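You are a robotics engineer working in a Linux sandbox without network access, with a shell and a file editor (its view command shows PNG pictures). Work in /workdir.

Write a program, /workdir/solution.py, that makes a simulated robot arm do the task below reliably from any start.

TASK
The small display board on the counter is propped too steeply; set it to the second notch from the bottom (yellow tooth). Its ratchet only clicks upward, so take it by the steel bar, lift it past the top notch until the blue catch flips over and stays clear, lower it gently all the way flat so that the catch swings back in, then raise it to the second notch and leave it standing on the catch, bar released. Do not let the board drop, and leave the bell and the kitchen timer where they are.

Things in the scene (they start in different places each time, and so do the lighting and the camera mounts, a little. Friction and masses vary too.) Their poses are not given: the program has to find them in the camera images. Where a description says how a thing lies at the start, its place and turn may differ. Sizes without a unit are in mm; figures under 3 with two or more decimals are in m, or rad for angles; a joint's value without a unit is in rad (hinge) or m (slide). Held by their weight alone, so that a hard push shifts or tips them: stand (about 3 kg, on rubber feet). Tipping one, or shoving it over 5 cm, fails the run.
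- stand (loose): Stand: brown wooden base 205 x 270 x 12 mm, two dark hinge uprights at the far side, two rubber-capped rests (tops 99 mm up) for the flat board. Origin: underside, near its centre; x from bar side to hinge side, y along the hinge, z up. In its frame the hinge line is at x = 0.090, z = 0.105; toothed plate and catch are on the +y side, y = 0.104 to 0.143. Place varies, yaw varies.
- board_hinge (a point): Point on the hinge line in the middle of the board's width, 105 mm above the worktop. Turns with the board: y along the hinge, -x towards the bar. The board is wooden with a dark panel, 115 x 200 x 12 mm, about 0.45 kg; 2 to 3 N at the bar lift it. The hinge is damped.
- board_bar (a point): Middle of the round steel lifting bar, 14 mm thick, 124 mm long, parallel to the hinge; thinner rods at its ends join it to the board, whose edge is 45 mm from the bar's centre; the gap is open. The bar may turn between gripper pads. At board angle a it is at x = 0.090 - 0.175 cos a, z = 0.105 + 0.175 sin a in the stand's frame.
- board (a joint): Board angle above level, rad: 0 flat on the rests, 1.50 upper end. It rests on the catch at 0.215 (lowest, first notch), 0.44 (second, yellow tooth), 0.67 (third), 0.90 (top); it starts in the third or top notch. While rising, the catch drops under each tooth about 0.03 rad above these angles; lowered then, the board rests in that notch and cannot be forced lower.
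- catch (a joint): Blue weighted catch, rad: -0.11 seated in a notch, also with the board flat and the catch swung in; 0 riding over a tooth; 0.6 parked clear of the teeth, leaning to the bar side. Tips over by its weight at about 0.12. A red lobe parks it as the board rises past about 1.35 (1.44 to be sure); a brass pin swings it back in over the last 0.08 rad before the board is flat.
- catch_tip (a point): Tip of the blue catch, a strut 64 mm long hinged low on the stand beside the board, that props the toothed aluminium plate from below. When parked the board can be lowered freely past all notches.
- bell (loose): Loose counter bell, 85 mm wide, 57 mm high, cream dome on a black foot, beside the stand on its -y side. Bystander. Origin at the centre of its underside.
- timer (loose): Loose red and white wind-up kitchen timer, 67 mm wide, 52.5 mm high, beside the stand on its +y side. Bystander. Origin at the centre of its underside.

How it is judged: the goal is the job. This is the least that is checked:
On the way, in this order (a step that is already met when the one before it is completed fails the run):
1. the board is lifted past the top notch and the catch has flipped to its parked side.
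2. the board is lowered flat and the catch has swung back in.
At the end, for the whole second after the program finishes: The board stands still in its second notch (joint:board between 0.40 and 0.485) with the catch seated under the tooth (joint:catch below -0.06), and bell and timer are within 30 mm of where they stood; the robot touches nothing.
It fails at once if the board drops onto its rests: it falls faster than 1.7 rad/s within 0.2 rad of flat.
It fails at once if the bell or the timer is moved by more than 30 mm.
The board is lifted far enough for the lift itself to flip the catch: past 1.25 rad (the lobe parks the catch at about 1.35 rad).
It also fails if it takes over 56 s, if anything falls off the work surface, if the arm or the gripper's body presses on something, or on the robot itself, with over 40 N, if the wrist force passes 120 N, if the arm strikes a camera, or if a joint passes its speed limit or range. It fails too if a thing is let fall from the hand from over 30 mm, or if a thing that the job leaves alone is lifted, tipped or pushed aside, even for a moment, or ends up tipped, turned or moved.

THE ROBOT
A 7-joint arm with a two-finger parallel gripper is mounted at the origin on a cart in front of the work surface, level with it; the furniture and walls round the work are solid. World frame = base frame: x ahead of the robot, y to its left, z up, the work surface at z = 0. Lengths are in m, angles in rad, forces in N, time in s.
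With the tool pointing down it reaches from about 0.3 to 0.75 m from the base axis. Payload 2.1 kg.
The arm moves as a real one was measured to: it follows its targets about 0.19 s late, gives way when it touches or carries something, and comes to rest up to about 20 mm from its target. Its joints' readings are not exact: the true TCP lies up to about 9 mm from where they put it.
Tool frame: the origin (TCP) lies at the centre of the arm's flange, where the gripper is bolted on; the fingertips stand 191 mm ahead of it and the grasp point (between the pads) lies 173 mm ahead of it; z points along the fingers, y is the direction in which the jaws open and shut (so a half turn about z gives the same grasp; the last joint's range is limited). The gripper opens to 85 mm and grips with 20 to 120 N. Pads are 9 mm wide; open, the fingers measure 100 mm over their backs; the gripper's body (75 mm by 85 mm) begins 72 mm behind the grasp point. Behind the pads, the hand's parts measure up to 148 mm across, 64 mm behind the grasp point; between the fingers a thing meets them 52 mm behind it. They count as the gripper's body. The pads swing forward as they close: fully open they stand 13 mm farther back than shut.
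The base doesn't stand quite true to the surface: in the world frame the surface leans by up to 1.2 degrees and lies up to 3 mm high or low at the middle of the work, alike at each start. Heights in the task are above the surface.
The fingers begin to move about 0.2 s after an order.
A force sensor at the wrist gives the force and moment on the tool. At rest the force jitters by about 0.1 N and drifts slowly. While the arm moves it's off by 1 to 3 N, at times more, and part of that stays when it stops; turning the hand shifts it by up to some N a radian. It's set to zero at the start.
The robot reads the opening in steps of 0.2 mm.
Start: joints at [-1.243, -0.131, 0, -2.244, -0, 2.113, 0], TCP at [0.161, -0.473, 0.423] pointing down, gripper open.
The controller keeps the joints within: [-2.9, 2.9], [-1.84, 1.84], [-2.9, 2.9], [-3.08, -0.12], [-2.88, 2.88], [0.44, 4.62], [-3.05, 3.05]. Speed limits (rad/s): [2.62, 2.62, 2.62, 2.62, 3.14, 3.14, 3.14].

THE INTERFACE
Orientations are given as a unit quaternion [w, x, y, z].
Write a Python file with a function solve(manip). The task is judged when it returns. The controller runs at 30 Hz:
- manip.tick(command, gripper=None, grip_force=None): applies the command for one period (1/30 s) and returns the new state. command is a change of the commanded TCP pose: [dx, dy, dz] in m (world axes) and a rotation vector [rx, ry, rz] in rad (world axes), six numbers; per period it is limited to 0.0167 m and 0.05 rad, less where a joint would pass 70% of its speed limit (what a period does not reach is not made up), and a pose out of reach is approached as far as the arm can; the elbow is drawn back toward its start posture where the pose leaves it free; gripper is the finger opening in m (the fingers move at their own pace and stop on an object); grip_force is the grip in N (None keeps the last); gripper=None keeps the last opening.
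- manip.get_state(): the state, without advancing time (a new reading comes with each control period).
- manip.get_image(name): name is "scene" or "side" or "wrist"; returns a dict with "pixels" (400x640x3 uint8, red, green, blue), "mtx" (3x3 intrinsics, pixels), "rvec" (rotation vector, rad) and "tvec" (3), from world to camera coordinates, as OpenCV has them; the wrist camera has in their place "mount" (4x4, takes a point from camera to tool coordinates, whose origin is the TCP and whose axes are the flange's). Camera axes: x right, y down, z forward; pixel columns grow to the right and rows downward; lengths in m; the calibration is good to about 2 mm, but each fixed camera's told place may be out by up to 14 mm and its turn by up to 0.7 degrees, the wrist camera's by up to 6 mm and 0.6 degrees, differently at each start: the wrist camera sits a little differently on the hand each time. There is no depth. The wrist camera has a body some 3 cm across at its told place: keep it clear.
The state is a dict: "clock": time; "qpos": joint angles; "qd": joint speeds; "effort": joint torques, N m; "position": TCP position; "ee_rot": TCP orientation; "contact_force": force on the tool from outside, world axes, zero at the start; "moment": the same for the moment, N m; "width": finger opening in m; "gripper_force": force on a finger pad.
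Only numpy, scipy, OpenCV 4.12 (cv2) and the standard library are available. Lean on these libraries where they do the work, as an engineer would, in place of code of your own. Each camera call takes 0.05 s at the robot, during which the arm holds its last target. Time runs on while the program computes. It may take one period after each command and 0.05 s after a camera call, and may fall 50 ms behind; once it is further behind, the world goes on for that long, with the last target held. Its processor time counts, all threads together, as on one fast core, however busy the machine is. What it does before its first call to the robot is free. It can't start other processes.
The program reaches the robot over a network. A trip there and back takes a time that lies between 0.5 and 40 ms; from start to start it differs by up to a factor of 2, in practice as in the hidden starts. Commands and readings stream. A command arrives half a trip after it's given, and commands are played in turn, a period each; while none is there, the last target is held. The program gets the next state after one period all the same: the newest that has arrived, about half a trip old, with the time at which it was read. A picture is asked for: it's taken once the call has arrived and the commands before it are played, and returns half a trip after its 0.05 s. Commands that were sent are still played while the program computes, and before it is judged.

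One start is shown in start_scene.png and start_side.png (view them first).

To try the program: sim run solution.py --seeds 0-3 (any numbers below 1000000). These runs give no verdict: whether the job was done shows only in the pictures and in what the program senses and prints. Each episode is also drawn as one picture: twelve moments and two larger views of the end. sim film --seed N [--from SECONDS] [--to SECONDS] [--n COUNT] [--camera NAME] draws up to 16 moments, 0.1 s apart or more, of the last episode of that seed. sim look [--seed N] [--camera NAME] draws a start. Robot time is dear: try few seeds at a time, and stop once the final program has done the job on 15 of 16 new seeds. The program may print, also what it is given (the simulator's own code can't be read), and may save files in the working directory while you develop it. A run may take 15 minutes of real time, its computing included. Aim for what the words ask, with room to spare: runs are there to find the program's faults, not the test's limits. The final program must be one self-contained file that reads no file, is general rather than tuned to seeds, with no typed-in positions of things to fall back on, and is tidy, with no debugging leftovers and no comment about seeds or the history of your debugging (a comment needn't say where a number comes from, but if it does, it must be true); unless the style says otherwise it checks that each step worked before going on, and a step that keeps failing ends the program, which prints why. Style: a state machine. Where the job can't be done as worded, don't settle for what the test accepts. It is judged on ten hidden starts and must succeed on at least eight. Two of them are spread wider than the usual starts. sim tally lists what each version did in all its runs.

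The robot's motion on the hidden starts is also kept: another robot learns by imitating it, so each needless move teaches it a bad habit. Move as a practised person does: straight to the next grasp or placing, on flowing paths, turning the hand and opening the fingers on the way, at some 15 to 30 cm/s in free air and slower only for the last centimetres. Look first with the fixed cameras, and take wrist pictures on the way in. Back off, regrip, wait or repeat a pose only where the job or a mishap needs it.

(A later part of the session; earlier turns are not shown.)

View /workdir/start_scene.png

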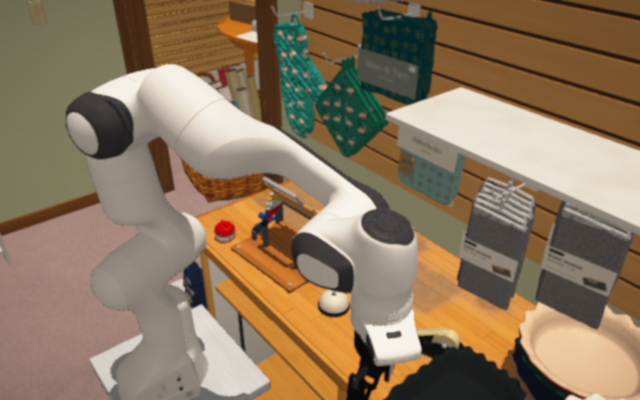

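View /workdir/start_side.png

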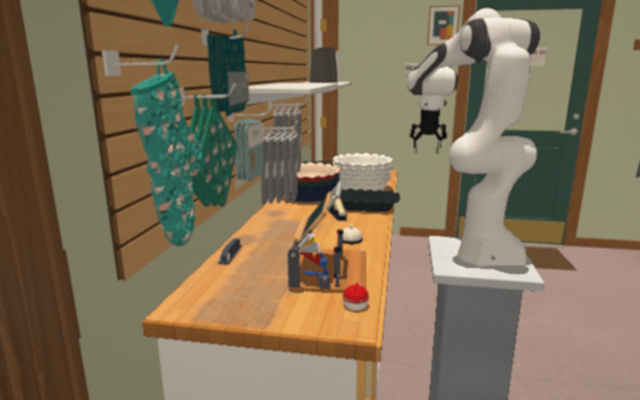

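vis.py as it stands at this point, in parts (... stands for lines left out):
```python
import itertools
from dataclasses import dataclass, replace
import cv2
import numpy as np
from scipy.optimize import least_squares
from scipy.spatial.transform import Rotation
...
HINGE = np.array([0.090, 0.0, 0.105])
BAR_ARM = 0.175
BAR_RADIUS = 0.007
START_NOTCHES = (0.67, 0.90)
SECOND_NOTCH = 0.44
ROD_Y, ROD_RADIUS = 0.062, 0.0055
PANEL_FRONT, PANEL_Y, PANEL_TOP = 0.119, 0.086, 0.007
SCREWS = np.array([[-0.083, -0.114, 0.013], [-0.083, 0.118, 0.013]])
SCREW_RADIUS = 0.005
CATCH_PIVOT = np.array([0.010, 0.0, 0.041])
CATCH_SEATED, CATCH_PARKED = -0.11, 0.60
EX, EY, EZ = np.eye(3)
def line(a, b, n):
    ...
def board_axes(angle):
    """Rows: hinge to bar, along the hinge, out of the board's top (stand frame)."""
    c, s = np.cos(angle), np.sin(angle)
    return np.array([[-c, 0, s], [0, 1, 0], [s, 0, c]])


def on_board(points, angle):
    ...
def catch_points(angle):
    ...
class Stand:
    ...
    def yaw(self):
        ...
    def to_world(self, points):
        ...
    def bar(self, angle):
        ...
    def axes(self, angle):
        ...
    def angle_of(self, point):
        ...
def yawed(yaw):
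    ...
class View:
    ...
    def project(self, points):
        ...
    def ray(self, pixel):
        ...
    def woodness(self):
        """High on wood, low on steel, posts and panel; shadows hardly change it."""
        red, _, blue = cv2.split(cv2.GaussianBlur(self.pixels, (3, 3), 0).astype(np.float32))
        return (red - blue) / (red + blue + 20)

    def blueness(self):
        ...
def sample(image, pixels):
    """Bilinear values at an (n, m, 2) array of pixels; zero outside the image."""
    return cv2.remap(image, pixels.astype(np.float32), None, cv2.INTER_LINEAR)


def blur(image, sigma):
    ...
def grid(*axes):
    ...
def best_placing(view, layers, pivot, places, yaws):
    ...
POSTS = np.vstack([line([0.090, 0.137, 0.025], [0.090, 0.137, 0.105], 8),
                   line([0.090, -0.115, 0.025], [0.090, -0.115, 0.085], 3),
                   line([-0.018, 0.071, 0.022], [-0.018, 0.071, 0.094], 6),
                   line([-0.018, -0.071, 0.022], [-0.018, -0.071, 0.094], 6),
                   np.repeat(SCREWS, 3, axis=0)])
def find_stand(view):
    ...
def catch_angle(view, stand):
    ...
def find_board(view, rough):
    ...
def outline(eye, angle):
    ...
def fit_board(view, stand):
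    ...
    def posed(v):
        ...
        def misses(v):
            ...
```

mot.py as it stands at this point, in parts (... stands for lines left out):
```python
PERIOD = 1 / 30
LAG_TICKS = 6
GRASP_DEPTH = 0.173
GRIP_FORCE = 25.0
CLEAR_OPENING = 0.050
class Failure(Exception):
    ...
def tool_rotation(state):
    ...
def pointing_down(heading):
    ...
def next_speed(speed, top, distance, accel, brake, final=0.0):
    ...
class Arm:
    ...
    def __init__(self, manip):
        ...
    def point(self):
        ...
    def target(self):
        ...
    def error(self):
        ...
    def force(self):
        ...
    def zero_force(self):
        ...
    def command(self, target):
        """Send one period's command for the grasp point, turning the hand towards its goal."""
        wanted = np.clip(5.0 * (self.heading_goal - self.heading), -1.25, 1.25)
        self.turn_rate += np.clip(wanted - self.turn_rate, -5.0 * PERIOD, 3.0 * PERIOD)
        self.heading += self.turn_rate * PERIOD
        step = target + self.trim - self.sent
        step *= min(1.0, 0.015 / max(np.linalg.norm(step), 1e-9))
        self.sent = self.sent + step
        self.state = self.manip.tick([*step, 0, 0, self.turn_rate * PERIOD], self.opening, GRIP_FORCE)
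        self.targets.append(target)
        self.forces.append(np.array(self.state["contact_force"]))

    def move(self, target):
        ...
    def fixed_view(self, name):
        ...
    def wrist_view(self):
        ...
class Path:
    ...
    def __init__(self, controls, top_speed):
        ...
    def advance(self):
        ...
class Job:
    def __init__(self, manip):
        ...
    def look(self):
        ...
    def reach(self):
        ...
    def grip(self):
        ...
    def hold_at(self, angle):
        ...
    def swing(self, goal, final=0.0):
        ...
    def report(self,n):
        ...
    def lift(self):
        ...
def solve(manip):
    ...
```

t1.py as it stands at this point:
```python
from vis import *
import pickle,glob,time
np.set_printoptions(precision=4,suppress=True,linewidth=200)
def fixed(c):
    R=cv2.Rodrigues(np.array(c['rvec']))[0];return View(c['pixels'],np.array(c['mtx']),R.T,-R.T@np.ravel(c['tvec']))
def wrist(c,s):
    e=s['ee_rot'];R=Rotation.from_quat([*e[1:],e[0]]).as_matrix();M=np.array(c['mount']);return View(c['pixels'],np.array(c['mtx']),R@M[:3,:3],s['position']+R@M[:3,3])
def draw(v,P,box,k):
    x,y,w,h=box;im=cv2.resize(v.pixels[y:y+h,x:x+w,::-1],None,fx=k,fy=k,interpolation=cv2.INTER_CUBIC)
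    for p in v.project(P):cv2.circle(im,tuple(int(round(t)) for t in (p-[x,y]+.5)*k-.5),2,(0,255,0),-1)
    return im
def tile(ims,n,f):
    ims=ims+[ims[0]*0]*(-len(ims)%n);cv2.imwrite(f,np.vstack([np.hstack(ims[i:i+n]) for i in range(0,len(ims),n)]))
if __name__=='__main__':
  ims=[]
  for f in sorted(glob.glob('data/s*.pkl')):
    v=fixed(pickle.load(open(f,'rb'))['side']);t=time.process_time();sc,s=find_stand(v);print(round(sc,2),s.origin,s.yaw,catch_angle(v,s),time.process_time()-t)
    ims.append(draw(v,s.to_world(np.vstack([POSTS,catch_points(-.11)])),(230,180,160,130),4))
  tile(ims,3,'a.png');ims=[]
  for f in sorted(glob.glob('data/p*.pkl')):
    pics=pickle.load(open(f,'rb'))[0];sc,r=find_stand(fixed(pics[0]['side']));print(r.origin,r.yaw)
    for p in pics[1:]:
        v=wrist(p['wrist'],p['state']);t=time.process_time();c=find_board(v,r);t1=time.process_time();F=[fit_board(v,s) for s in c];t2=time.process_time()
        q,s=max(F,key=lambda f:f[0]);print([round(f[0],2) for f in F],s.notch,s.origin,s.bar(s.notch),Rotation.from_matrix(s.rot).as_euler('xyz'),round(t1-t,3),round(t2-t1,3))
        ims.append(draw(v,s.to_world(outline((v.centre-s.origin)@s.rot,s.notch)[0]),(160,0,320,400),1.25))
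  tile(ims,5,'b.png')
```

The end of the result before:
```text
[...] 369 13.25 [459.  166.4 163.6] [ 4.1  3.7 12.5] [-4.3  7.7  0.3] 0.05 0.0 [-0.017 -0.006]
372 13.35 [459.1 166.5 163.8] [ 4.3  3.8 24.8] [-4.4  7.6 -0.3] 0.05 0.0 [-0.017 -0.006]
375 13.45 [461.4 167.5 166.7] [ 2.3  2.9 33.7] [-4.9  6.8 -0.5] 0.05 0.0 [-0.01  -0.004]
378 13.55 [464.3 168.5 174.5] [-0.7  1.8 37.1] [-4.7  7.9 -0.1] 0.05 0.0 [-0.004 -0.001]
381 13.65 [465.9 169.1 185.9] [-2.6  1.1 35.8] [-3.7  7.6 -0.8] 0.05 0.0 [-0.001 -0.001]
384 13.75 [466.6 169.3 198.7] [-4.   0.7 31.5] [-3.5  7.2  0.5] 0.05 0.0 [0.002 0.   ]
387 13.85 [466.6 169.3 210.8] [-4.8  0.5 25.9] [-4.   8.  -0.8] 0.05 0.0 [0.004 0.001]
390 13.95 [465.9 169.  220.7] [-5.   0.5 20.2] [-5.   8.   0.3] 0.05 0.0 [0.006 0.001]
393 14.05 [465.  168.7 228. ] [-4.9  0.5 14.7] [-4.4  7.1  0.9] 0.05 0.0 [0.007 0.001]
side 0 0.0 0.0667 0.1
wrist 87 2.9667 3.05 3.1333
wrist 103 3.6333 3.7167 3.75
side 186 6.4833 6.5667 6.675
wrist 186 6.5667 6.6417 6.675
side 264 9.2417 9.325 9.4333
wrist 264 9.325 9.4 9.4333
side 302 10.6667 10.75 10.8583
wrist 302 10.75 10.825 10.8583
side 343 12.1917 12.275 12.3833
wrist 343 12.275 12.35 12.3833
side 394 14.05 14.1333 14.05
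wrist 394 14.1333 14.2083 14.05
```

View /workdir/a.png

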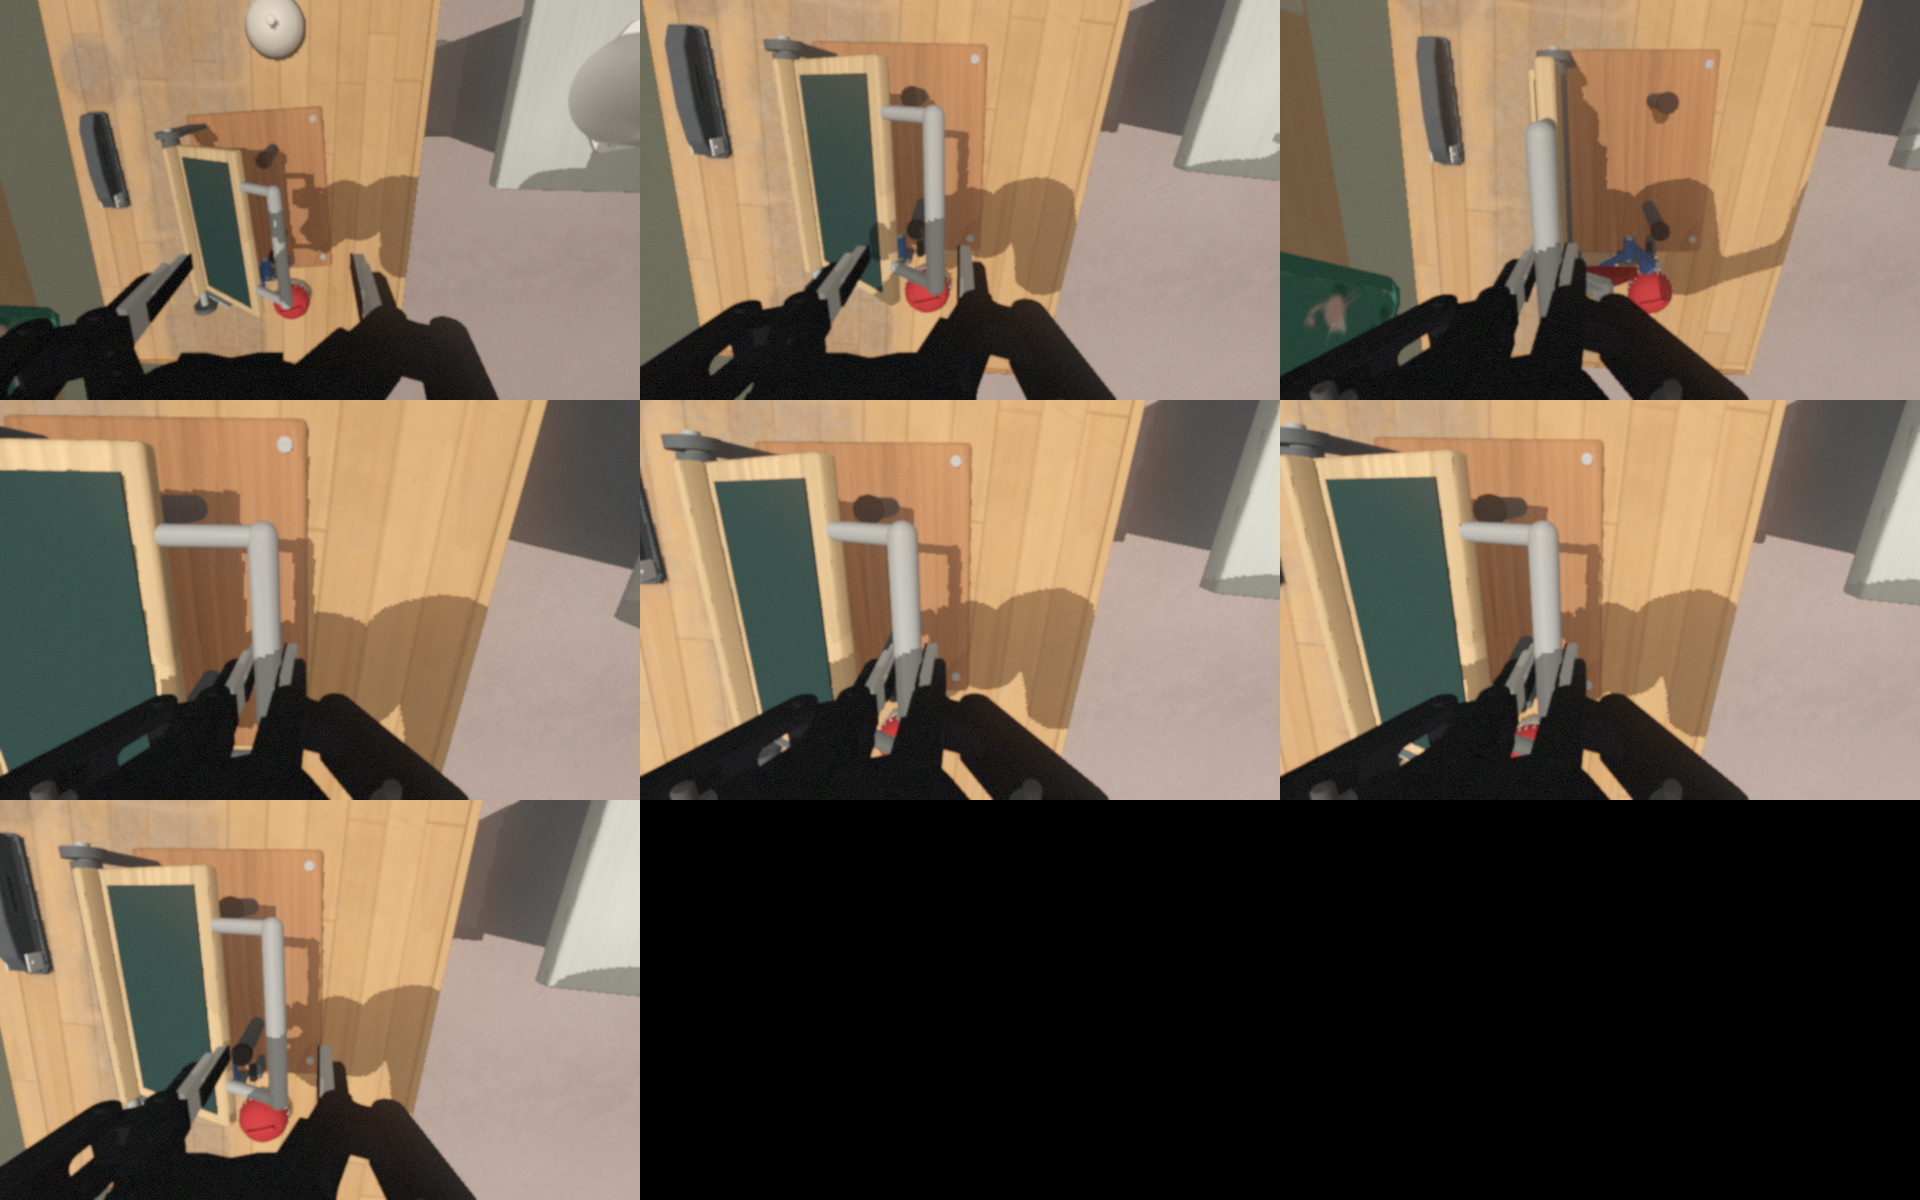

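```bash
cd /workdir; cat > t3.py <<'E'
from t1 import *
ims=[]
for f in sorted(glob.glob('data/r*.pkl')):
    L,P=pickle.load(open(f,'rb'));W=[p for p in P if p[0]=='wrist']
    for n,r,a,b,i in W[:2]:
        M=np.array(r['mount']);v=View((255*(r['pixels']/255.)**.6).astype(np.uint8),np.array(r['mtx']),M[:3,:3],M[:3,3])
        w=b['width']/2;tip=.178 if w>.04 else .1875
        ims.append(draw(v,grid([-.0045,.0045],[-w,w],np.linspace(tip-.037,tip,6)),(110,225,320,125),3))
tile(ims,2,'a.png')
E
python3 t3.py
```

View /workdir/a.png

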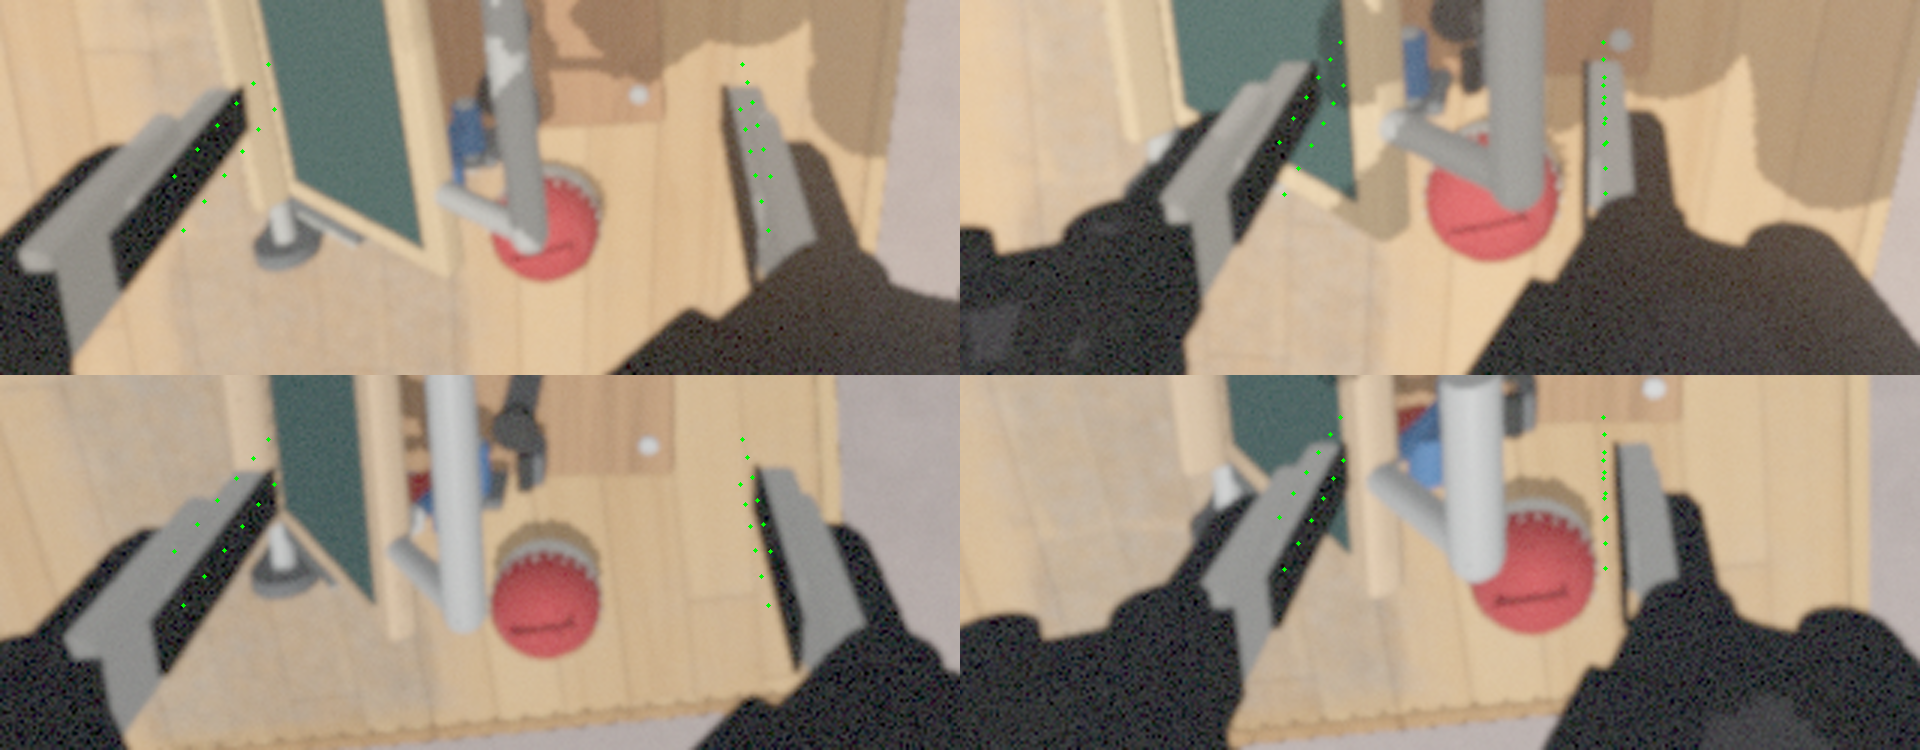

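```bash
cd /workdir; cat > solution.py <<'E'
"""Set the ratchet display board to its second notch.

The side camera finds the stand, and the wrist camera fixes the bar on the way in. The hand
keeps pointing down and lets the bar turn between its pads while it swings the board up past
the top notch, down flat and up into the second notch. Both stops are found by touch, and the
side camera checks the catch at each turning point.
"""
import itertools
from collections import Counter, deque
from dataclasses import dataclass, replace
from enum import Enum, auto

import cv2
import numpy as np
from scipy.interpolate import BPoly
from scipy.optimize import least_squares
from scipy.spatial.transform import Rotation

cv2.setNumThreads(1)
EX, EY, EZ = np.eye(3)

# The stand, in its own frame. Board points are (from the hinge, along it, out of the top).
HINGE = np.array([0.090, 0.0, 0.105])
BAR_ARM, BAR_RADIUS = 0.175, 0.007
ROD_Y, ROD_RADIUS = 0.062, 0.0055
PANEL_FRONT, PANEL_Y, PANEL_TOP = 0.119, 0.086, 0.007
SCREWS = np.array([[-0.083, -0.114, 0.013], [-0.083, 0.118, 0.013]])
SCREW_RADIUS = 0.005
POSTS = np.vstack([np.linspace([0.090, 0.137, 0.025], [0.090, 0.137, 0.105], 8),
                   np.linspace([0.090, -0.115, 0.025], [0.090, -0.115, 0.085], 3),
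                   np.linspace([-0.018, 0.071, 0.022], [-0.018, 0.071, 0.094], 6),
                   np.linspace([-0.018, -0.071, 0.022], [-0.018, -0.071, 0.094], 6)])
CATCH_PIVOT = np.array([0.010, 0.0, 0.041])
# The seated catch's weight, strut and tail, from its pivot.
CATCH_SHAPE = np.vstack([np.linspace([0.005, 0.126, 0.034], [0.006, 0.126, 0.043], 4),
                         np.linspace([0.003, 0.110, 0.012], [0.015, 0.110, 0.055], 4),
                         np.linspace([0.018, 0.122, 0.001], [0.052, 0.122, 0.002], 6)])

# Angles of the board and the catch.
START_NOTCHES = (0.67, 0.90)
SECOND_NOTCH = 0.44
PAST_SECOND_TOOTH = 0.57
PARKING_ANGLE = 1.45
CATCH_SEATED, CATCH_TIPPING = -0.11, 0.12

# The robot.
PERIOD = 1 / 30
CAMERA_DELAY = 0.05
LAG_TICKS = 7
GRASP_DEPTH = 0.173
PAD_HALF_WIDTH = 0.0045
FULL_OPENING, CLEAR_OPENING = 0.085, 0.042
GRIP_FORCE = 25.0

# Speeds (m/s, rad/s), forces (N) and limits.
TRAVEL_SPEED, TURN_RATE = 0.27, 1.4
SWING_RATE, CREEP_RATE = 0.85, 0.16
TOUCH_FORCE, BLOCKED_FORCE, ABORT_FORCE = 4.0, 14.0, 35.0
GOOD_FIT = 0.5
MAX_SETBACKS = 2


class Failure(Exception):
    """The job cannot be completed."""


# ---------------------------------------------------------------------------- geometry
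def grid(*axes):
    return np.array(list(itertools.product(*axes)))


def turned(rotvec):
    return cv2.Rodrigues(np.array(rotvec, float))[0]


def board_axes(angle):
    """Rows: hinge to bar, along the hinge, out of the board's top (stand frame)."""
    c, s = np.cos(angle), np.sin(angle)
    return np.array([[-c, 0, s], [0, 1, 0], [s, 0, c]])


def on_board(points, angle):
    return HINGE + np.asarray(points) @ board_axes(angle)


def catch_points(angle):
    return CATCH_PIVOT + CATCH_SHAPE @ turned(EY * (CATCH_SEATED - angle)).T


@dataclass
class Stand:
    """The stand's pose in the world and the notch its board rests in."""
    origin: np.ndarray
    rot: np.ndarray
    notch: float = max(START_NOTCHES)

    @property
    def yaw(self):
        return np.arctan2(-self.rot[0, 1], self.rot[1, 1])

    @property
    def bar(self):
        return self.bar_at(self.notch)

    def to_world(self, points):
        return self.origin + points @ self.rot.T

    def bar_at(self, angle):
        return self.to_world(on_board([BAR_ARM, 0, 0], angle))

    def axes_at(self, angle):
        return board_axes(angle) @ self.rot.T

    def angle_of(self, point):
        x, _, z = (point - self.origin) @ self.rot - HINGE
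        return np.arctan2(z, -x)


# ------------------------------------------------------------------------------ vision
@dataclass
class View:
    """A picture with its camera's intrinsics, axes and centre."""
    pixels: np.ndarray
    mtx: np.ndarray
    rot: np.ndarray
    centre: np.ndarray

    def project(self, points):
        p = (points - self.centre) @ (self.rot @ self.mtx.T)
        return p[..., :2] / p[..., 2:]

    def ray(self, pixel):
        return self.rot @ np.linalg.solve(self.mtx, [*pixel, 1.0])

    def woodness(self):
        """High on wood, low on steel, posts and panel; shadows hardly change it."""
        red, _, blue = cv2.split(cv2.GaussianBlur(self.pixels, (3, 3), 0).astype(np.float32))
        return (red - blue) / (red + blue + 20)

    def blueness(self):
        red, green, blue = cv2.split(self.pixels.astype(np.float32))
        return np.clip((blue - np.maximum(red, green) - 15) / 30, 0, 1)


def sample(image, pixels):
    """Bilinear values at an (n, m, 2) array of pixels; zero outside the image."""
    return cv2.remap(image, pixels.astype(np.float32), None, cv2.INTER_LINEAR)


def blur(image, sigma):
    return cv2.GaussianBlur(image, (0, 0), sigma)


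def best_placing(view, layers, pivot, places, yaws):
    """Best (score, place, yaw) of a stand that has its point `pivot` at one of `places`.

    Each layer is (image, stand points): the image should be high where the points fall.
    """
    best = (-np.inf, None, None)
    for yaw in yaws:
        rot = turned(EZ * yaw)
        score = sum(sample(image, view.project(places[:, None] + (points - pivot) @ rot.T)).mean(1)
                    for image, points in layers)
        if score.max() > best[0]:
            best = (score.max(), places[score.argmax()], yaw)
    return best


def find_stand(view):
    """The stand in a fixed camera, from its blue catch, posts and screws; None if not seen."""
    blue = view.blueness()
    grey = np.clip((0.35 - view.woodness()) / 0.25, 0, 1)
    catch = catch_points(CATCH_SEATED)
    pivot = catch.mean(0)
    layers = [(blur(blue, 1.0), catch),
              (2 * (blur(grey, 1.0) - cv2.blur(grey, (21, 21))), np.vstack([POSTS, SCREWS.repeat(3, 0)]))]
    _, _, stats, centres = cv2.connectedComponentsWithStats((blur(blue, 2.0) > 0.2).astype(np.uint8))
    stand, best = None, 0.8
    for area, centre in zip(stats[1:, cv2.CC_STAT_AREA], centres[1:]):
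        ray = view.ray(centre)
        place = view.centre + ray * (pivot[2] - view.centre[2]) / ray[2]
        if area < 20 or ray[2] >= 0 or not 0.25 < np.hypot(*place[:2]) < 0.95:
            continue
        steps = np.array([0.004 * view.rot[:, 0], 0.004 * view.rot[:, 1], 0.03 * ray])
        places = place + grid(range(-4, 5), range(-4, 5), range(-3, 4)) @ steps
        _, place, yaw = best_placing(view, layers, pivot, places, np.linspace(-1.0, 1.0, 41))
        places = place + grid(*[np.linspace(-0.6, 0.6, 5)] * 3) @ steps
        score, place, yaw = best_placing(view, layers, pivot, places, yaw + np.linspace(-0.04, 0.04, 5))
        if score > best:
            rot = turned(EZ * yaw)
            stand, best = Stand(place - rot @ pivot, rot), score
    return stand


def catch_angle(view, stand):
    """The catch's angle in the camera that found `stand`; None if it cannot be made out."""
    angles = np.arange(-0.25, 0.8, 0.05)
    pixels = view.project(stand.to_world(np.array([catch_points(a) for a in angles])))
    scores = sample(blur(view.blueness(), 1.0), pixels).mean(1)
    return angles[scores.argmax()] if scores.max() > 0.3 else None


def mount_error(view, opening):
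    """How far the wrist camera sits from its told place along the jaws' axis.

    `view` is in tool coordinates. The open pads' black inner faces are the reference.
    """
    light = np.log(blur(cv2.cvtColor(view.pixels, cv2.COLOR_RGB2GRAY).astype(np.float32), 0.7) + 20)
    edges = grid([-PAD_HALF_WIDTH, PAD_HALF_WIDTH], [-opening / 2, opening / 2], np.linspace(0.148, 0.168, 8))
    shifts = grid(np.linspace(-0.009, 0.009, 19), np.linspace(-0.009, 0.009, 37), [0.0])
    pixels = view.project(edges - shifts[:, None])
    outward = np.outer(np.sign(edges[:, 0] * edges[:, 1]), [1.5, 0])
    contrast = sample(light, pixels + outward) - sample(light, pixels - outward)
    scores = np.tanh(contrast).mean(1)
    return shifts[scores.argmax(), 1] if scores.max() > 0.25 else 0.0


def search_board(view, rough):
    """For each start notch, the pose near `rough` that best explains a wrist picture."""
    wood = cv2.blur(np.clip(view.woodness(), 0.05, 0.25), (7, 7)) - 0.15
    not_wooden = np.vstack([grid([BAR_ARM], np.linspace(-ROD_Y, ROD_Y, 6), [0.0]),
                            grid([0.14, 0.16], [-ROD_Y, ROD_Y], [0.0]),
                            grid([0.05, 0.11], [-0.076, -0.03, 0.03, 0.076], [PANEL_TOP])])
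    wooden = np.vstack([grid([0.05, 0.11], [-0.095, 0.095], [PANEL_TOP]),
                        grid([0.128, 0.155, 0.192], [-0.03, 0.03], [0.0]),
                        grid([0.15, BAR_ARM], [-0.082, 0.082], [0.0])])
    places = rough.origin * [1, 1, 0] + grid(np.linspace(-0.048, 0.048, 17), np.linspace(-0.088, 0.088, 23), [0.0])
    guesses = []
    for notch in START_NOTCHES:
        layers = [(-wood, on_board(not_wooden, notch)), (wood, on_board(wooden, notch))]
        _, place, yaw = best_placing(view, layers, np.zeros(3), places, rough.yaw + np.linspace(-0.12, 0.12, 7))
        guesses.append(Stand(place, turned(EZ * yaw), notch))
    return guesses


def outline(eye, angle):
    """Edges of bar, rods, panel and screws seen from `eye`: points, directions along, directions out."""
    edges = []
    radial, lateral, _ = board_axes(angle)
    for axis, along, radius in ((grid([BAR_ARM], np.linspace(-0.05, 0.05, 12), [0.0]), lateral, BAR_RADIUS),
                                (grid(np.linspace(0.140, 0.162, 4), [-ROD_Y, ROD_Y], [0.0]), radial, ROD_RADIUS)):
        points = on_board(axis, angle)
        sides = np.cross(along, points - eye)
        sides /= np.linalg.norm(sides, axis=1, keepdims=True)
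        edges += [(p + s * radius * side, along, s * side) for p, side in zip(points, sides) for s in (-1, 1)]
    front = grid([PANEL_FRONT], np.linspace(-0.075, 0.075, 12), [PANEL_TOP])
    edges += [(p, lateral, radial) for p in on_board(front, angle)]
    for s in (-1, 1):
        end = grid(np.linspace(0.05, 0.11, 8), [s * PANEL_Y], [PANEL_TOP])
        edges += [(p, radial, s * lateral) for p in on_board(end, angle)]
        edges += [(screw + s * SCREW_RADIUS * out, along, s * out)
                  for screw in SCREWS for along, out in ((EX, EY), (EY, EX))]
    return np.array(edges).transpose(1, 0, 2)


def fit_board(view, guess):
    """Refine a pose on a wrist picture's edges. Returns (share of edges that agree, stand)."""
    wood = np.minimum(view.woodness(), 0.35)
    points, along, out = outline((view.centre - guess.origin) @ guess.rot, guess.notch)
    pivot = on_board([BAR_ARM, 0, 0], guess.notch)

    def posed(v):
        """The stand for v = (bar position, yaw, lean about x and y)."""
        rot = turned([v[4], v[5], 0]) @ turned(EZ * v[3])
        return Stand(v[:3] - rot @ pivot, rot, guess.notch)

    def misses(v, targets, normals, seen, softness):
        stand = posed(v)
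        miss = np.sum((view.project(stand.to_world(points)) - targets) * normals, 1)[seen]
        return np.r_[softness * np.arcsinh(miss / softness), v[4:] / 0.015, stand.origin[2] / 0.015]

    v = np.array([*guess.bar, guess.yaw, 0, 0])
    for reach in (12, 6, 3):
        pixels, ahead, outside = (view.project(posed(v).to_world(points + 0.001 * d)) for d in (0, along, out))
        normals = (ahead - pixels)[:, ::-1] * [1, -1]
        normals *= (np.sign(np.sum(normals * (outside - pixels), 1)) / np.linalg.norm(normals, axis=1))[:, None]
        offsets = np.arange(-reach, reach + 0.1, 0.25)
        across = pixels[:, None] + offsets[:, None] * normals[:, None]
        rise = sample(wood, across + normals[:, None]) - sample(wood, across - normals[:, None])
        targets = pixels + offsets[rise.argmax(1), None] * normals
        inside = np.all((targets > 3) & (targets < np.array(wood.shape[::-1]) - 4), axis=1)
        seen = inside & (rise.max(1) > 0.04)
        fit = least_squares(misses, v, args=(targets, normals, seen, reach / 6), x_scale=0.01, max_nfev=6)
        v = fit.x
    return np.sum(np.abs(fit.fun[:-3]) < 0.75) / len(points), posed(v)


def best_fit(view, guesses):
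    """The guess that fits a wrist picture best, refined; None if none fits."""
    share, stand = max((fit_board(view, guess) for guess in guesses), key=lambda fit: fit[0])
    return stand if share >= GOOD_FIT else None


# ------------------------------------------------------------------------------ motion
def tool_rotation(state):
    return Rotation.from_quat(np.roll(state["ee_rot"], -1))


def next_speed(speed, top, distance, accel, brake, final=0.0):
    """One period of a speed profile that slows to `final` within `distance`."""
    return min(speed + accel * PERIOD, top, np.sqrt(final ** 2 + 2 * brake * max(distance, 0.0)))


class Path:
    """A Bezier curve, travelled with a smooth speed profile, whose end may be shifted on the way."""

    def __init__(self, controls, brake=0.16):
        self.points = BPoly(np.array(controls)[:, None], [0, 1])(np.linspace(0, 1, 200))
        self.lengths = np.r_[0, np.cumsum(np.linalg.norm(np.diff(self.points, axis=0), axis=1))]
        self.left = self.lengths[-1]
        self.end = self.points[-1]
        self.top_speed, self.brake = TRAVEL_SPEED, brake
        self.speed = 0.0
        self.eased = self.shift = np.zeros(3)

    def advance(self):
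        self.speed = next_speed(self.speed, self.top_speed, self.left, 0.6, self.brake)
        self.left = max(self.left - self.speed * PERIOD, 0.0)
        self.eased = self.eased + 0.2 * (self.end - self.points[-1] - self.eased)
        self.shift = self.shift + 0.2 * (self.eased - self.shift)
        return self.shift + [np.interp(self.lengths[-1] - self.left, self.lengths, c) for c in self.points.T]


class Arm:
    """Steers the grasp point with the tool pointing down, and reads the sensors."""

    def __init__(self, manip):
        self.manip = manip
        self.state = manip.get_state()
        x_axis = tool_rotation(self.state).apply(EX)
        self.heading = self.heading_goal = np.arctan2(x_axis[1], x_axis[0])
        self.turn_rate = 0.0
        self.opening = FULL_OPENING
        self.sent = self.point
        self.targets = deque([self.point] * LAG_TICKS, maxlen=LAG_TICKS)
        self.trim = np.zeros(3)
        self.forces = deque([self.state["contact_force"]], maxlen=3)
        self.force_zero = np.zeros(3)
        self.camera_shift = 0.0

    @property
    def point(self):
        return self.state["position"] + tool_rotation(self.state).apply(EZ * GRASP_DEPTH)

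    @property
    def target(self):
        return self.targets[-1]

    @property
    def force(self):
        return np.mean(self.forces, axis=0) - self.force_zero

    @property
    def holds_bar(self):
        return abs(self.state["width"] - 2 * BAR_RADIUS) < 0.005

    def zero_force(self):
        self.force_zero = np.mean(self.forces, axis=0)

    def command(self, target):
        """Send one period's command for the grasp point, turning the hand towards its goal."""
        wanted = np.clip(5.0 * (self.heading_goal - self.heading), -TURN_RATE, TURN_RATE)
        self.turn_rate += np.clip(wanted - self.turn_rate, -5.0 * PERIOD, 4.0 * PERIOD)
        self.heading += self.turn_rate * PERIOD
        step = target + self.trim - self.sent
        step *= 0.015 / max(np.linalg.norm(step), 0.015)
        self.sent = self.sent + step
        self.state = self.manip.tick([*step, 0, 0, self.turn_rate * PERIOD], self.opening, GRIP_FORCE)
        self.targets.append(target)
        self.forces.append(self.state["contact_force"])

    def move(self, target):
        """One period in free air, trimming away the arm's standing error when it is slow."""
        speed = np.linalg.norm(target - self.targets[0]) / (LAG_TICKS * PERIOD)
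        gain = 2.5 / (1 + (speed / 0.10) ** 2)
        self.trim = np.clip(self.trim + gain * PERIOD * (self.targets[0] - self.point), -0.03, 0.03)
        self.command(target)

    def comply(self, target, axes):
        """One period on the bar, giving way to loads along `axes`."""
        loads = axes @ self.force
        self.trim = self.trim + 0.002 * PERIOD * (loads - np.clip(loads, -2.0, 2.0)) @ axes
        self.command(target)

    def follow(self, path, until=0.0):
        while path.left > until:
            self.move(path.advance())

    def side_view(self):
        image = self.manip.get_image("side")
        rot = turned(image["rvec"]).T
        return View(image["pixels"], np.array(image["mtx"]), rot, -rot @ np.ravel(image["tvec"]))

    def wrist_view(self):
        """A wrist picture, placed where the hand was when it was taken."""
        before = self.manip.get_state()
        image = self.manip.get_image("wrist")
        after = self.manip.get_state()
        mount = np.array(image["mount"])
        view = View(image["pixels"], np.array(image["mtx"]), mount[:3, :3], mount[:3, 3])
        if after["width"] > FULL_OPENING - 0.002:
            self.camera_shift = mount_error(view, after["width"])
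        back = CAMERA_DELAY / max(after["clock"] - before["clock"], CAMERA_DELAY)
        position = after["position"] + back * np.subtract(before["position"], after["position"])
        tool = tool_rotation(after)
        tool = (tool * (tool.inv() * tool_rotation(before)) ** back).as_matrix()
        return replace(view, rot=tool @ view.rot, centre=position + tool @ (view.centre + self.camera_shift * EY))


# ----------------------------------------------------------------------- state machine
class State(Enum):
    LOOK = auto()
    APPROACH = auto()
    LOOK_AGAIN = auto()
    DESCEND = auto()
    GRIP = auto()
    LIFT = auto()
    LOWER = auto()
    RAISE = auto()
    RELEASE = auto()
    VERIFY = auto()
    DONE = auto()


class Job:
    """Each state's method does one step, checks it and returns the next state."""

    def __init__(self, manip):
        self.arm = Arm(manip)
        self.state = State.LOOK
        self.setbacks = Counter()
        self.side_stand = None  # as the side camera has it, with that camera's errors
        self.stand = None       # as the arm has it
        self.path = None
        self.angle = None       # the board angle last commanded
        self.free_trim = None

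    def run(self):
        steps = {State.LOOK: self.look, State.APPROACH: self.approach, State.LOOK_AGAIN: self.look_again,
                 State.DESCEND: self.descend, State.GRIP: self.grip, State.LIFT: self.lift,
                 State.LOWER: self.lower, State.RAISE: self.raise_to_notch, State.RELEASE: self.release,
                 State.VERIFY: self.verify}
        while self.state is not State.DONE:
            self.state = steps[self.state]()

    def setback(self, reason, recovery):
        """Go to the `recovery` state, unless this step has already failed too often."""
        self.setbacks[self.state] += 1
        if self.setbacks[self.state] > MAX_SETBACKS:
            raise Failure(reason)
        print(f"{self.state.name}: {reason}; trying {recovery.name}")
        return recovery

    def adopt(self, stand):
        self.stand = stand
        self.arm.heading_goal = stand.yaw + np.pi / 2
        if self.path:
            self.path.end = stand.bar

    def board_angle(self):
        return self.stand.angle_of(self.arm.point)

    def catch_is(self, parked):
        """False if the side camera shows the catch on the other side of its tipping point."""
        angle = catch_angle(self.arm.side_view(), self.side_stand)
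        if angle is None:
            print(f"{self.state.name}: the catch is not visible; going by touch")
            return True
        return (angle > CATCH_TIPPING) == parked

    def swing(self, goal, to_touch=False):
        """Swing the held board to `goal`, or on to a stop expected there. True if it met a stop."""
        arm = self.arm
        way = np.sign(goal - self.board_angle())
        creep, margin = (CREEP_RATE, 0.04) if to_touch else (0.0, 0.0)
        sent = deque([self.angle], maxlen=LAG_TICKS + 1)
        reached = deque([self.board_angle()], maxlen=4)
        speed = 0.0
        for _ in range(round(8.0 / PERIOD)):
            # Commands of the last few periods have yet to take effect.
            expected = reached[-1] + sent[-1] - sent[0]
            speed = next_speed(speed, SWING_RATE, way * (goal - expected) - margin, 4.0, 1.2, creep)
            self.angle += way * speed * PERIOD
            axes = self.stand.axes_at(reached[-1])
            arm.comply(self.stand.bar_at(self.angle), axes[:2])
            sent.append(self.angle)
            reached.append(self.board_angle())
            if not arm.holds_bar:
                raise Failure("the bar slipped from the fingers")
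            if np.linalg.norm(arm.force) > ABORT_FORCE:
                raise Failure("the board is jammed")
            left = way * (goal - reached[-1])
            resistance = -way * arm.force @ axes[2]
            stalled = way * (reached[-1] - reached[0]) < 0.4 * CREEP_RATE * 3 * PERIOD
            feeling = to_touch and left < 0.08
            if stalled and resistance > (TOUCH_FORCE if feeling else BLOCKED_FORCE):
                return True
            if left < (-0.10 if to_touch else 0.015):
                return False
        raise Failure("the board does not follow the hand")

    def look(self):
        self.side_stand = find_stand(self.arm.side_view())
        if self.side_stand is None:
            return self.setback("the side camera does not show the stand", State.LOOK)
        self.adopt(replace(self.side_stand, origin=self.side_stand.origin * [1, 1, 0]))
        return State.APPROACH

    def approach(self):
        """Sweep over the bar, turning the hand, and fix the board with the wrist camera."""
        arm, bar = self.arm, self.stand.bar
        middle = (arm.target + bar) / 2
        middle += 0.05 * middle * [1, 1, 0] / np.hypot(*middle[:2]) + 0.12 * EZ
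        self.path = Path([arm.target, middle, bar + 0.17 * EZ, bar + 0.12 * EZ, bar])
        picture_at = 0.105
        turn_time = abs(arm.heading_goal - arm.heading) / TURN_RATE + 0.2
        self.path.top_speed = min(TRAVEL_SPEED, (self.path.left - picture_at) / turn_time)
        arm.follow(self.path, until=picture_at)
        view = arm.wrist_view()
        stand = best_fit(view, search_board(view, self.stand))
        if stand is None:
            return self.setback("the wrist camera does not show the board", State.LOOK_AGAIN)
        self.adopt(stand)
        return State.DESCEND

    def look_again(self):
        """After a mishap: back off to above the bar and find the board afresh."""
        arm = self.arm
        arm.opening = FULL_OPENING
        above = self.stand.bar + 0.12 * EZ
        arm.follow(Path([arm.target, [*arm.target[:2], above[2]], above], brake=0.4))
        for _ in range(LAG_TICKS):
            arm.move(above)
        view = arm.wrist_view()
        stand = best_fit(view, search_board(view, self.stand))
        if stand is None:
            return self.setback("the wrist camera does not show the board", State.LOOK_AGAIN)
        self.path = Path([above, stand.bar + 0.10 * EZ, stand.bar + 0.06 * EZ, stand.bar])
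        self.adopt(stand)
        return State.DESCEND

    def descend(self):
        """Come down astride the bar, with a last wrist picture on the way."""
        arm = self.arm
        arm.opening = CLEAR_OPENING
        arm.follow(self.path, until=0.04)
        stand = best_fit(arm.wrist_view(), [self.stand])
        if stand is not None:
            self.adopt(stand)
        arm.zero_force()
        for _ in range(round(3.0 / PERIOD)):
            arm.move(self.path.advance())
            if np.linalg.norm(arm.force) > BLOCKED_FORCE:
                return self.setback("the fingers met something on the way down", State.LOOK_AGAIN)
            if np.all(np.abs((arm.point - self.stand.bar) @ self.stand.rot) < [0.004, 0.015, 0.010]):
                return State.GRIP
        return self.setback("the hand does not settle at the bar", State.LOOK_AGAIN)

    def grip(self):
        arm = self.arm
        arm.opening = 0.0
        for _ in range(round(1.5 / PERIOD)):
            if arm.state["width"] > 0.030:
                arm.zero_force()
                arm.move(self.path.advance())
            else:
                arm.command(arm.target)
            if arm.holds_bar and arm.state["gripper_force"] > 0.7 * GRIP_FORCE:
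                self.angle, self.free_trim = self.stand.notch, arm.trim
                return State.LIFT
        return self.setback("the fingers did not close on the bar", State.LOOK_AGAIN)

    def lift(self):
        """Lift until the lobe has parked the catch, a little farther after each setback."""
        self.swing(PARKING_ANGLE + 0.04 * sum(self.setbacks[s] for s in (State.LIFT, State.LOWER)))
        if not self.catch_is(parked=True):
            return self.setback("the catch did not flip over", State.LIFT)
        return State.LOWER

    def lower(self):
        """Lower the board on to its rests, which also gives the hinge's exact height."""
        if not self.swing(0.0, to_touch=True):
            raise Failure("the board did not meet its rests")
        if self.board_angle() > 0.10:
            return self.setback("the board stopped before it was flat", State.LIFT)
        if not (self.catch_is(parked=False) or self.catch_is(parked=False)):
            return self.setback("the catch did not swing back in", State.LIFT)
        flat = self.board_angle()
        self.stand = replace(self.stand, origin=self.stand.origin + BAR_ARM * flat * EZ)
        self.angle -= flat
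        return State.RAISE

    def raise_to_notch(self):
        """Raise the board until the catch is under the second tooth, and set it down there."""
        self.swing(PAST_SECOND_TOOTH + 0.04 * self.setbacks[State.RAISE])
        if not self.swing(SECOND_NOTCH, to_touch=True):
            return self.setback("the catch did not take the second tooth", State.RAISE)
        if self.board_angle() > PAST_SECOND_TOOTH:
            return self.setback("the board rests in too high a notch", State.LIFT)
        return State.RELEASE

    def release(self):
        """Stop pressing, let go of the bar and lift the hand clear."""
        arm = self.arm
        here = arm.point
        arm.trim, arm.opening = self.free_trim, CLEAR_OPENING
        for _ in range(round(1.5 / PERIOD)):
            arm.command(here)
            if arm.state["width"] > 0.022:
                arm.follow(Path([here, here + 0.08 * EZ], brake=0.4))
                return State.VERIFY
        return self.setback("the fingers do not open", State.RELEASE)

    def verify(self):
        notches = (0.215, SECOND_NOTCH, min(START_NOTCHES))
        stand = best_fit(self.arm.wrist_view(), [replace(self.stand, notch=n) for n in notches])
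        if stand is None or stand.notch != SECOND_NOTCH or not self.catch_is(parked=False):
            return self.setback("the board is not seen standing in the second notch", State.VERIFY)
        return State.DONE


def solve(manip):
    job = Job(manip)
    try:
        job.run()
        print("Done: the board stands in its second notch.")
    except Failure as failure:
        print(f"Stopped in {job.state.name}: {failure}.")
E
sed -i 's/from vis import/from solution import/' t1.py
cat > t4.py <<'E'
from t1 import *
import solution as S
V=[]
for f in sorted(glob.glob('data/r*.pkl')):
    L,P=pickle.load(open(f,'rb'));W=[p for p in P if p[0]=='wrist'];st=find_stand(fixed(P[0][1]))
    for k,(n,r,a,b,i) in enumerate(W[:2]):
        M=np.array(r['mount']);v=View(r['pixels'],np.array(r['mtx']),M[:3,:3],M[:3,3])
        if k==0:t=time.process_time();print(f,mount_error(v,b['width']),time.process_time()-t)
        v=wrist(r,a);st=best_fit(v,search_board(v,st) if k==0 else [st]);V.append((v,st))
    v=wrist(W[-1][1],W[-1][2]);print([fit_board(v,replace(st,notch=n))[0] for n in(.215,.44,.67)]);V.append((v,best_fit(v,[replace(st,notch=.44)])))
for f in sorted(glob.glob('data/p*.pkl')):
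    pics=pickle.load(open(f,'rb'))[0];r=find_stand(fixed(pics[0]['side']))
    for p in pics[1:]:
        M=np.array(p['wrist']['mount']);print(mount_error(View(p['wrist']['pixels'],np.array(p['wrist']['mtx']),M[:3,:3],M[:3,3]),.0854),end=' ')
        v=wrist(p['wrist'],p['state']);V.append((v,best_fit(v,search_board(v,r))))
V=[x for x in V if x[1]]
def sc():return np.mean([fit_board(v,s)[0] for v,s in V])
b=sc();print(len(V),b)
for it in range(3):
  for n in 'PANEL_FRONT PANEL_Y PANEL_TOP ROD_RADIUS SCREW_RADIUS'.split():
    for d in(-.0005,.0005):
        o=getattr(S,n);setattr(S,n,o+d);c=sc()
        if c>b+.002:b=c;print(n,o+d,c)
        else:setattr(S,n,o)
  for D in([[1,0,0],[1,0,0]],[[0,1,0],[0,0,0]],[[0,0,0],[0,1,0]]):
    for d in(-.001,.001):
        o=S.SCREWS;S.SCREWS=o+d*np.array(D);c=sc()
        if c>b+.002:b=c;print(S.SCREWS,c)
        else:S.SCREWS=o
E
python3 t4.py
```

```text
data/r499973.pkl -0.0034999999999999996 0.0025442900000001156
[np.float64(0.2631578947368421), np.float64(0.7894736842105263), np.float64(0.27631578947368424)]
data/r509509.pkl 0.0025000000000000005 0.002381399999999978
[np.float64(0.25), np.float64(0.7236842105263158), np.float64(0.23684210526315788)]
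0.0025000000000000005 0.0025000000000000005 0.0025000000000000005 0.0025000000000000005 0.0025000000000000005 -0.0034999999999999996 -0.0034999999999999996 -0.0034999999999999996 -0.0034999999999999996 -0.0034999999999999996 16 0.7705592105263157
PANEL_FRONT 0.1195 0.7754934210526316
```

```bash
cd /workdir; sed -i 's/if not (self.catch_is(parked=False) or self.catch_is(parked=False)):/if not self.catch_is(parked=False):/' solution.py
cat > dbg.py <<'E'

_fb=fit_board
def fit_board(v,g):
    r=_fb(v,g);print('  fit',g.notch,round(r[0],2),r[1].bar,Rotation.from_matrix(r[1].rot).as_euler('xyz'));return r
_ca=catch_angle
def catch_angle(v,s):
    r=_ca(v,s);print('  catch',r if r is None else round(r,2));return r
def _w(n):
    f=getattr(Job,n)
    def g(s,*a,**k):
        i=len(_F);r=f(s,*a,**k);A=s.arm
        print(n,round(A.state['clock'],2),r,'ang %.3f'%s.board_angle(),'F',(s.stand.axes_at(s.board_angle())@A.force).round(1),'max %.1f'%max(_F[i:],default=0),*(['off',(A.point-s.stand.bar)@s.stand.rot,A.camera_shift] if n in('descend','grip') else []),*([s.side_stand.origin,s.stand.yaw] if n=='look' else []));return r
    setattr(Job,n,g)
_F=[];_c=Arm.command
def _cm(s,t):_c(s,t);_F.append(np.linalg.norm(s.force))
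Arm.command=_cm
for n in 'look approach look_again descend grip swing release verify'.split():_w(n)
E
cat solution.py dbg.py wrap.py > dev.py; sim run dev.py --seeds 1-4
```

```text
seed 1: ran (14.3 s, 0.1 s of it while the program computed)
  peaks (forces smoothed over 0.04 s; joint_speed as a share of its limit): {'wrist_N': 7.75, 'joint_speed': 0.28}
  printed:
    look 0.0 State.APPROACH ang 0.275 F [0. 0. 0.] max 0.0 [ 0.5286  0.1458 -0.0185] 0.0800000000000001
      fit 0.67 0.84 [0.4895 0.1682 0.2151] [-0.009   0.0069  0.1073]
      fit 0.9 0.32 [0.487  0.1608 0.2388] [ 0.0324 -0.0499  0.1616]
    approach 3.02 State.DESCEND ang 0.996 F [ 2.6  8.  -3.4] max 9.4
      fit 0.67 0.78 [0.4893 0.1679 0.2163] [-0.0136  0.0069  0.1082]
    descend 4.3 State.GRIP ang 0.710 F [-0.9 -0.1  0.5] max 9.9 off [-0.0009  0.0012  0.01  ] -0.0034999999999999996
    grip 4.73 State.LIFT ang 0.667 F [ 2.8 -0.3 -0.4] max 2.9 off [-0.0003 -0.0004 -0.0005] -0.0034999999999999996
    swing 6.2 False ang 1.444 F [ 6.  -1.2 -2.5] max 7.0
      catch 0.6
    swing 8.95 True ang 0.007 F [2.8 1.6 7.7] max 8.3
      catch -0.1
    swing 10.43 False ang 0.556 F [-1.6  1.2 -3.3] max 8.1
    swing 11.77 True ang 0.446 F [3.5 0.4 4.3] max 6.7
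    release 12.83 State.VERIFY ang 0.714 F [ 0.7 -0.3  0.4] max 7.1
      fit 0.215 0.24 [0.4566 0.1659 0.1472] [-0.01   -0.0015  0.0925]
      fit 0.44 0.74 [0.4685 0.1663 0.1854] [-0.0062  0.0046  0.1092]
      fit 0.67 0.22 [0.4857 0.1668 0.2094] [ 0.0014 -0.0087  0.1207]
      catch -0.1
    verify 12.83 State.DONE ang 0.714 F [ 0.7 -0.3  0.4] max 0.0
    Done: the board stands in its second notch.
    log 499973
seed 2: ran (14.63 s, 0.1 s of it while the program computed)
  peaks (forces smoothed over 0.04 s; joint_speed as a share of its limit): {'wrist_N': 7.85, 'joint_speed': 0.28}
  printed:
    look 0.0 State.APPROACH ang 0.272 F [0. 0. 0.] max 0.0 [ 0.5622  0.2545 -0.0144] 0.030000000000000044
      fit 0.67 0.83 [0.5115 0.2419 0.2134] [-0.0132  0.0107  0.0356]
      fit 0.9 0.42 [0.5104 0.2373 0.2383] [ 0.0159 -0.0411  0.0672]
    approach 3.42 State.DESCEND ang 1.055 F [ 2.1  1.6 -1.6] max 4.4
      fit 0.67 0.87 [0.5107 0.241  0.2151] [-0.012   0.0049  0.0347]
    descend 4.64 State.GRIP ang 0.712 F [-0.4 -0.8 -1. ] max 3.8 off [0.0003 0.0017 0.0095] 0.0015000000000000013
    grip 5.08 State.LIFT ang 0.668 F [0.9 0.2 0. ] max 0.9 off [-0.0008 -0.0007  0.0001] 0.0015000000000000013
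    swing 6.54 False ang 1.442 F [ 4.8 -1.4 -1.9] max 5.8
      catch 0.6
    swing 9.28 True ang 0.008 F [2.6 1.3 7.1] max 7.7
      catch -0.1
    swing 10.76 False ang 0.557 F [-1.9  2.4 -3.4] max 8.1
    swing 12.06 True ang 0.445 F [2.9 0.3 4.2] max 6.1
    release 13.12 State.VERIFY ang 0.714 F [0.3 0.5 0.8] max 6.3
      fit 0.215 0.2 [0.4757 0.2427 0.1511] [-0.0095 -0.013   0.0161]
      fit 0.44 0.76 [0.4895 0.2415 0.1825] [-0.0061  0.0059  0.0344]
      fit 0.67 0.22 [0.5079 0.2401 0.2126] [0.0083 0.0012 0.0513]
      catch -0.1
    verify 13.12 State.DONE ang 0.714 F [0.3 0.5 0.8] max 0.0
    Done: the board stands in its second notch.
    log 546003
seed 3: ran (14.22 s, 0.06 s of it while the program computed)
  peaks (forces smoothed over 0.04 s; joint_speed as a share of its limit): {'wrist_N': 9.55, 'joint_speed': 0.29}
  printed:
    look 0.0 State.APPROACH ang 0.235 F [0. 0. 0.] max 0.0 [0.4513 0.179  0.0086] 0.3700000000000001
      fit 0.67 0.89 [0.4183 0.155  0.2185] [-0.0103  0.0069  0.3811]
      fit 0.9 0.54 [0.4163 0.1515 0.2407] [ 0.0096 -0.0438  0.3967]
    approach 3.02 State.DESCEND ang 0.983 F [ 1.4 -1.4 -2.2] max 4.3
      fit 0.67 0.84 [0.4175 0.1544 0.2192] [-0.0087  0.0043  0.3788]
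    descend 4.26 State.GRIP ang 0.705 F [-1.3 -0.7 -0.9] max 3.0 off [-0.0003  0.0033  0.0082] 0.0010000000000000009
    grip 4.72 State.LIFT ang 0.666 F [3.5 0.3 0.2] max 3.5 off [-0.0005  0.0002 -0.0005] 0.0010000000000000009
    swing 6.16 False ang 1.440 F [ 5.  -1.4 -2.6] max 7.0
      catch 0.6
    swing 8.88 True ang 0.007 F [3.4 2.3 9.1] max 10.0
      catch -0.1
    swing 10.39 False ang 0.560 F [-1.1  0.2 -3.8] max 9.5
    swing 11.69 True ang 0.447 F [3.5 0.6 4.1] max 6.9
    release 12.76 State.VERIFY ang 0.713 F [-0.4  0.3  0.8] max 7.1
      fit 0.215 0.21 [0.3843 0.1429 0.1572] [-0.0044 -0.0074  0.368 ]
      fit 0.44 0.79 [0.3979 0.1476 0.1882] [-0.0059  0.01    0.3811]
      fit 0.67 0.25 [0.4158 0.1543 0.2144] [-0.0039  0.0026  0.3845]
      catch -0.1
    verify 12.76 State.DONE ang 0.713 F [-0.4  0.3  0.8] max 0.0
    Done: the board stands in its second notch.
    log 517105
seed 4: ran (14.83 s, 0.08 s of it while the program computed)
  peaks (forces smoothed over 0.04 s; joint_speed as a share of its limit): {'wrist_N': 8.85, 'joint_speed': 0.29}
  printed:
    look 0.0 State.APPROACH ang 0.226 F [0. 0. 0.] max 0.0 [ 0.5176  0.2747 -0.0158] 0.25
      fit 0.67 0.95 [0.4797 0.2649 0.2121] [-0.0056  0.0137  0.2625]
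      fit 0.9 0.45 [0.478  0.2612 0.2328] [ 0.0191 -0.0506  0.2837]
    approach 3.45 State.DESCEND ang 0.990 F [-3.7  1.6  6.8] max 8.0
      fit 0.67 0.83 [0.4796 0.266  0.2128] [-0.0056  0.0096  0.2613]
    descend 4.68 State.GRIP ang 0.713 F [-0.6  0.1  0.1] max 8.2 off [0.0007 0.0021 0.0093] 0.0005000000000000004
    grip 5.15 State.LIFT ang 0.663 F [ 5.2 -0.5  0.4] max 5.2 off [-0.0009 -0.0001 -0.0009] 0.0005000000000000004
    swing 6.62 False ang 1.442 F [ 4.8 -1.6 -2.4] max 7.1
      catch 0.55
    swing 9.43 True ang -0.007 F [2.7 1.6 6.3] max 7.0
      catch -0.15
    swing 10.92 False ang 0.556 F [-1.4  1.8 -4. ] max 9.2
    swing 12.28 True ang 0.443 F [3.3 0.9 4.2] max 6.3
    release 13.35 State.VERIFY ang 0.704 F [1.2 1.1 0.4] max 6.8
      fit 0.215 0.24 [0.4403 0.2582 0.163 ] [ 0.0045 -0.0004  0.2471]
      fit 0.44 0.66 [0.4576 0.2614 0.1776] [-0.0014  0.0053  0.264 ]
      fit 0.67 0.26 [0.4786 0.2656 0.2106] [0.0093 0.0103 0.2768]
      catch -0.15
    verify 13.35 State.DONE ang 0.704 F [1.2 1.1 0.4] max 0.0
    Done: the board stands in its second notch.
    log 522367
seed 1 drawn, picture: /workdir/pics/film_14_1.png
seed 2 drawn, picture: /workdir/pics/film_14_2.png
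seed 3 drawn, picture: /workdir/pics/film_14_3.png
seed 4 drawn, picture: /workdir/pics/film_14_4.png
4 run
```

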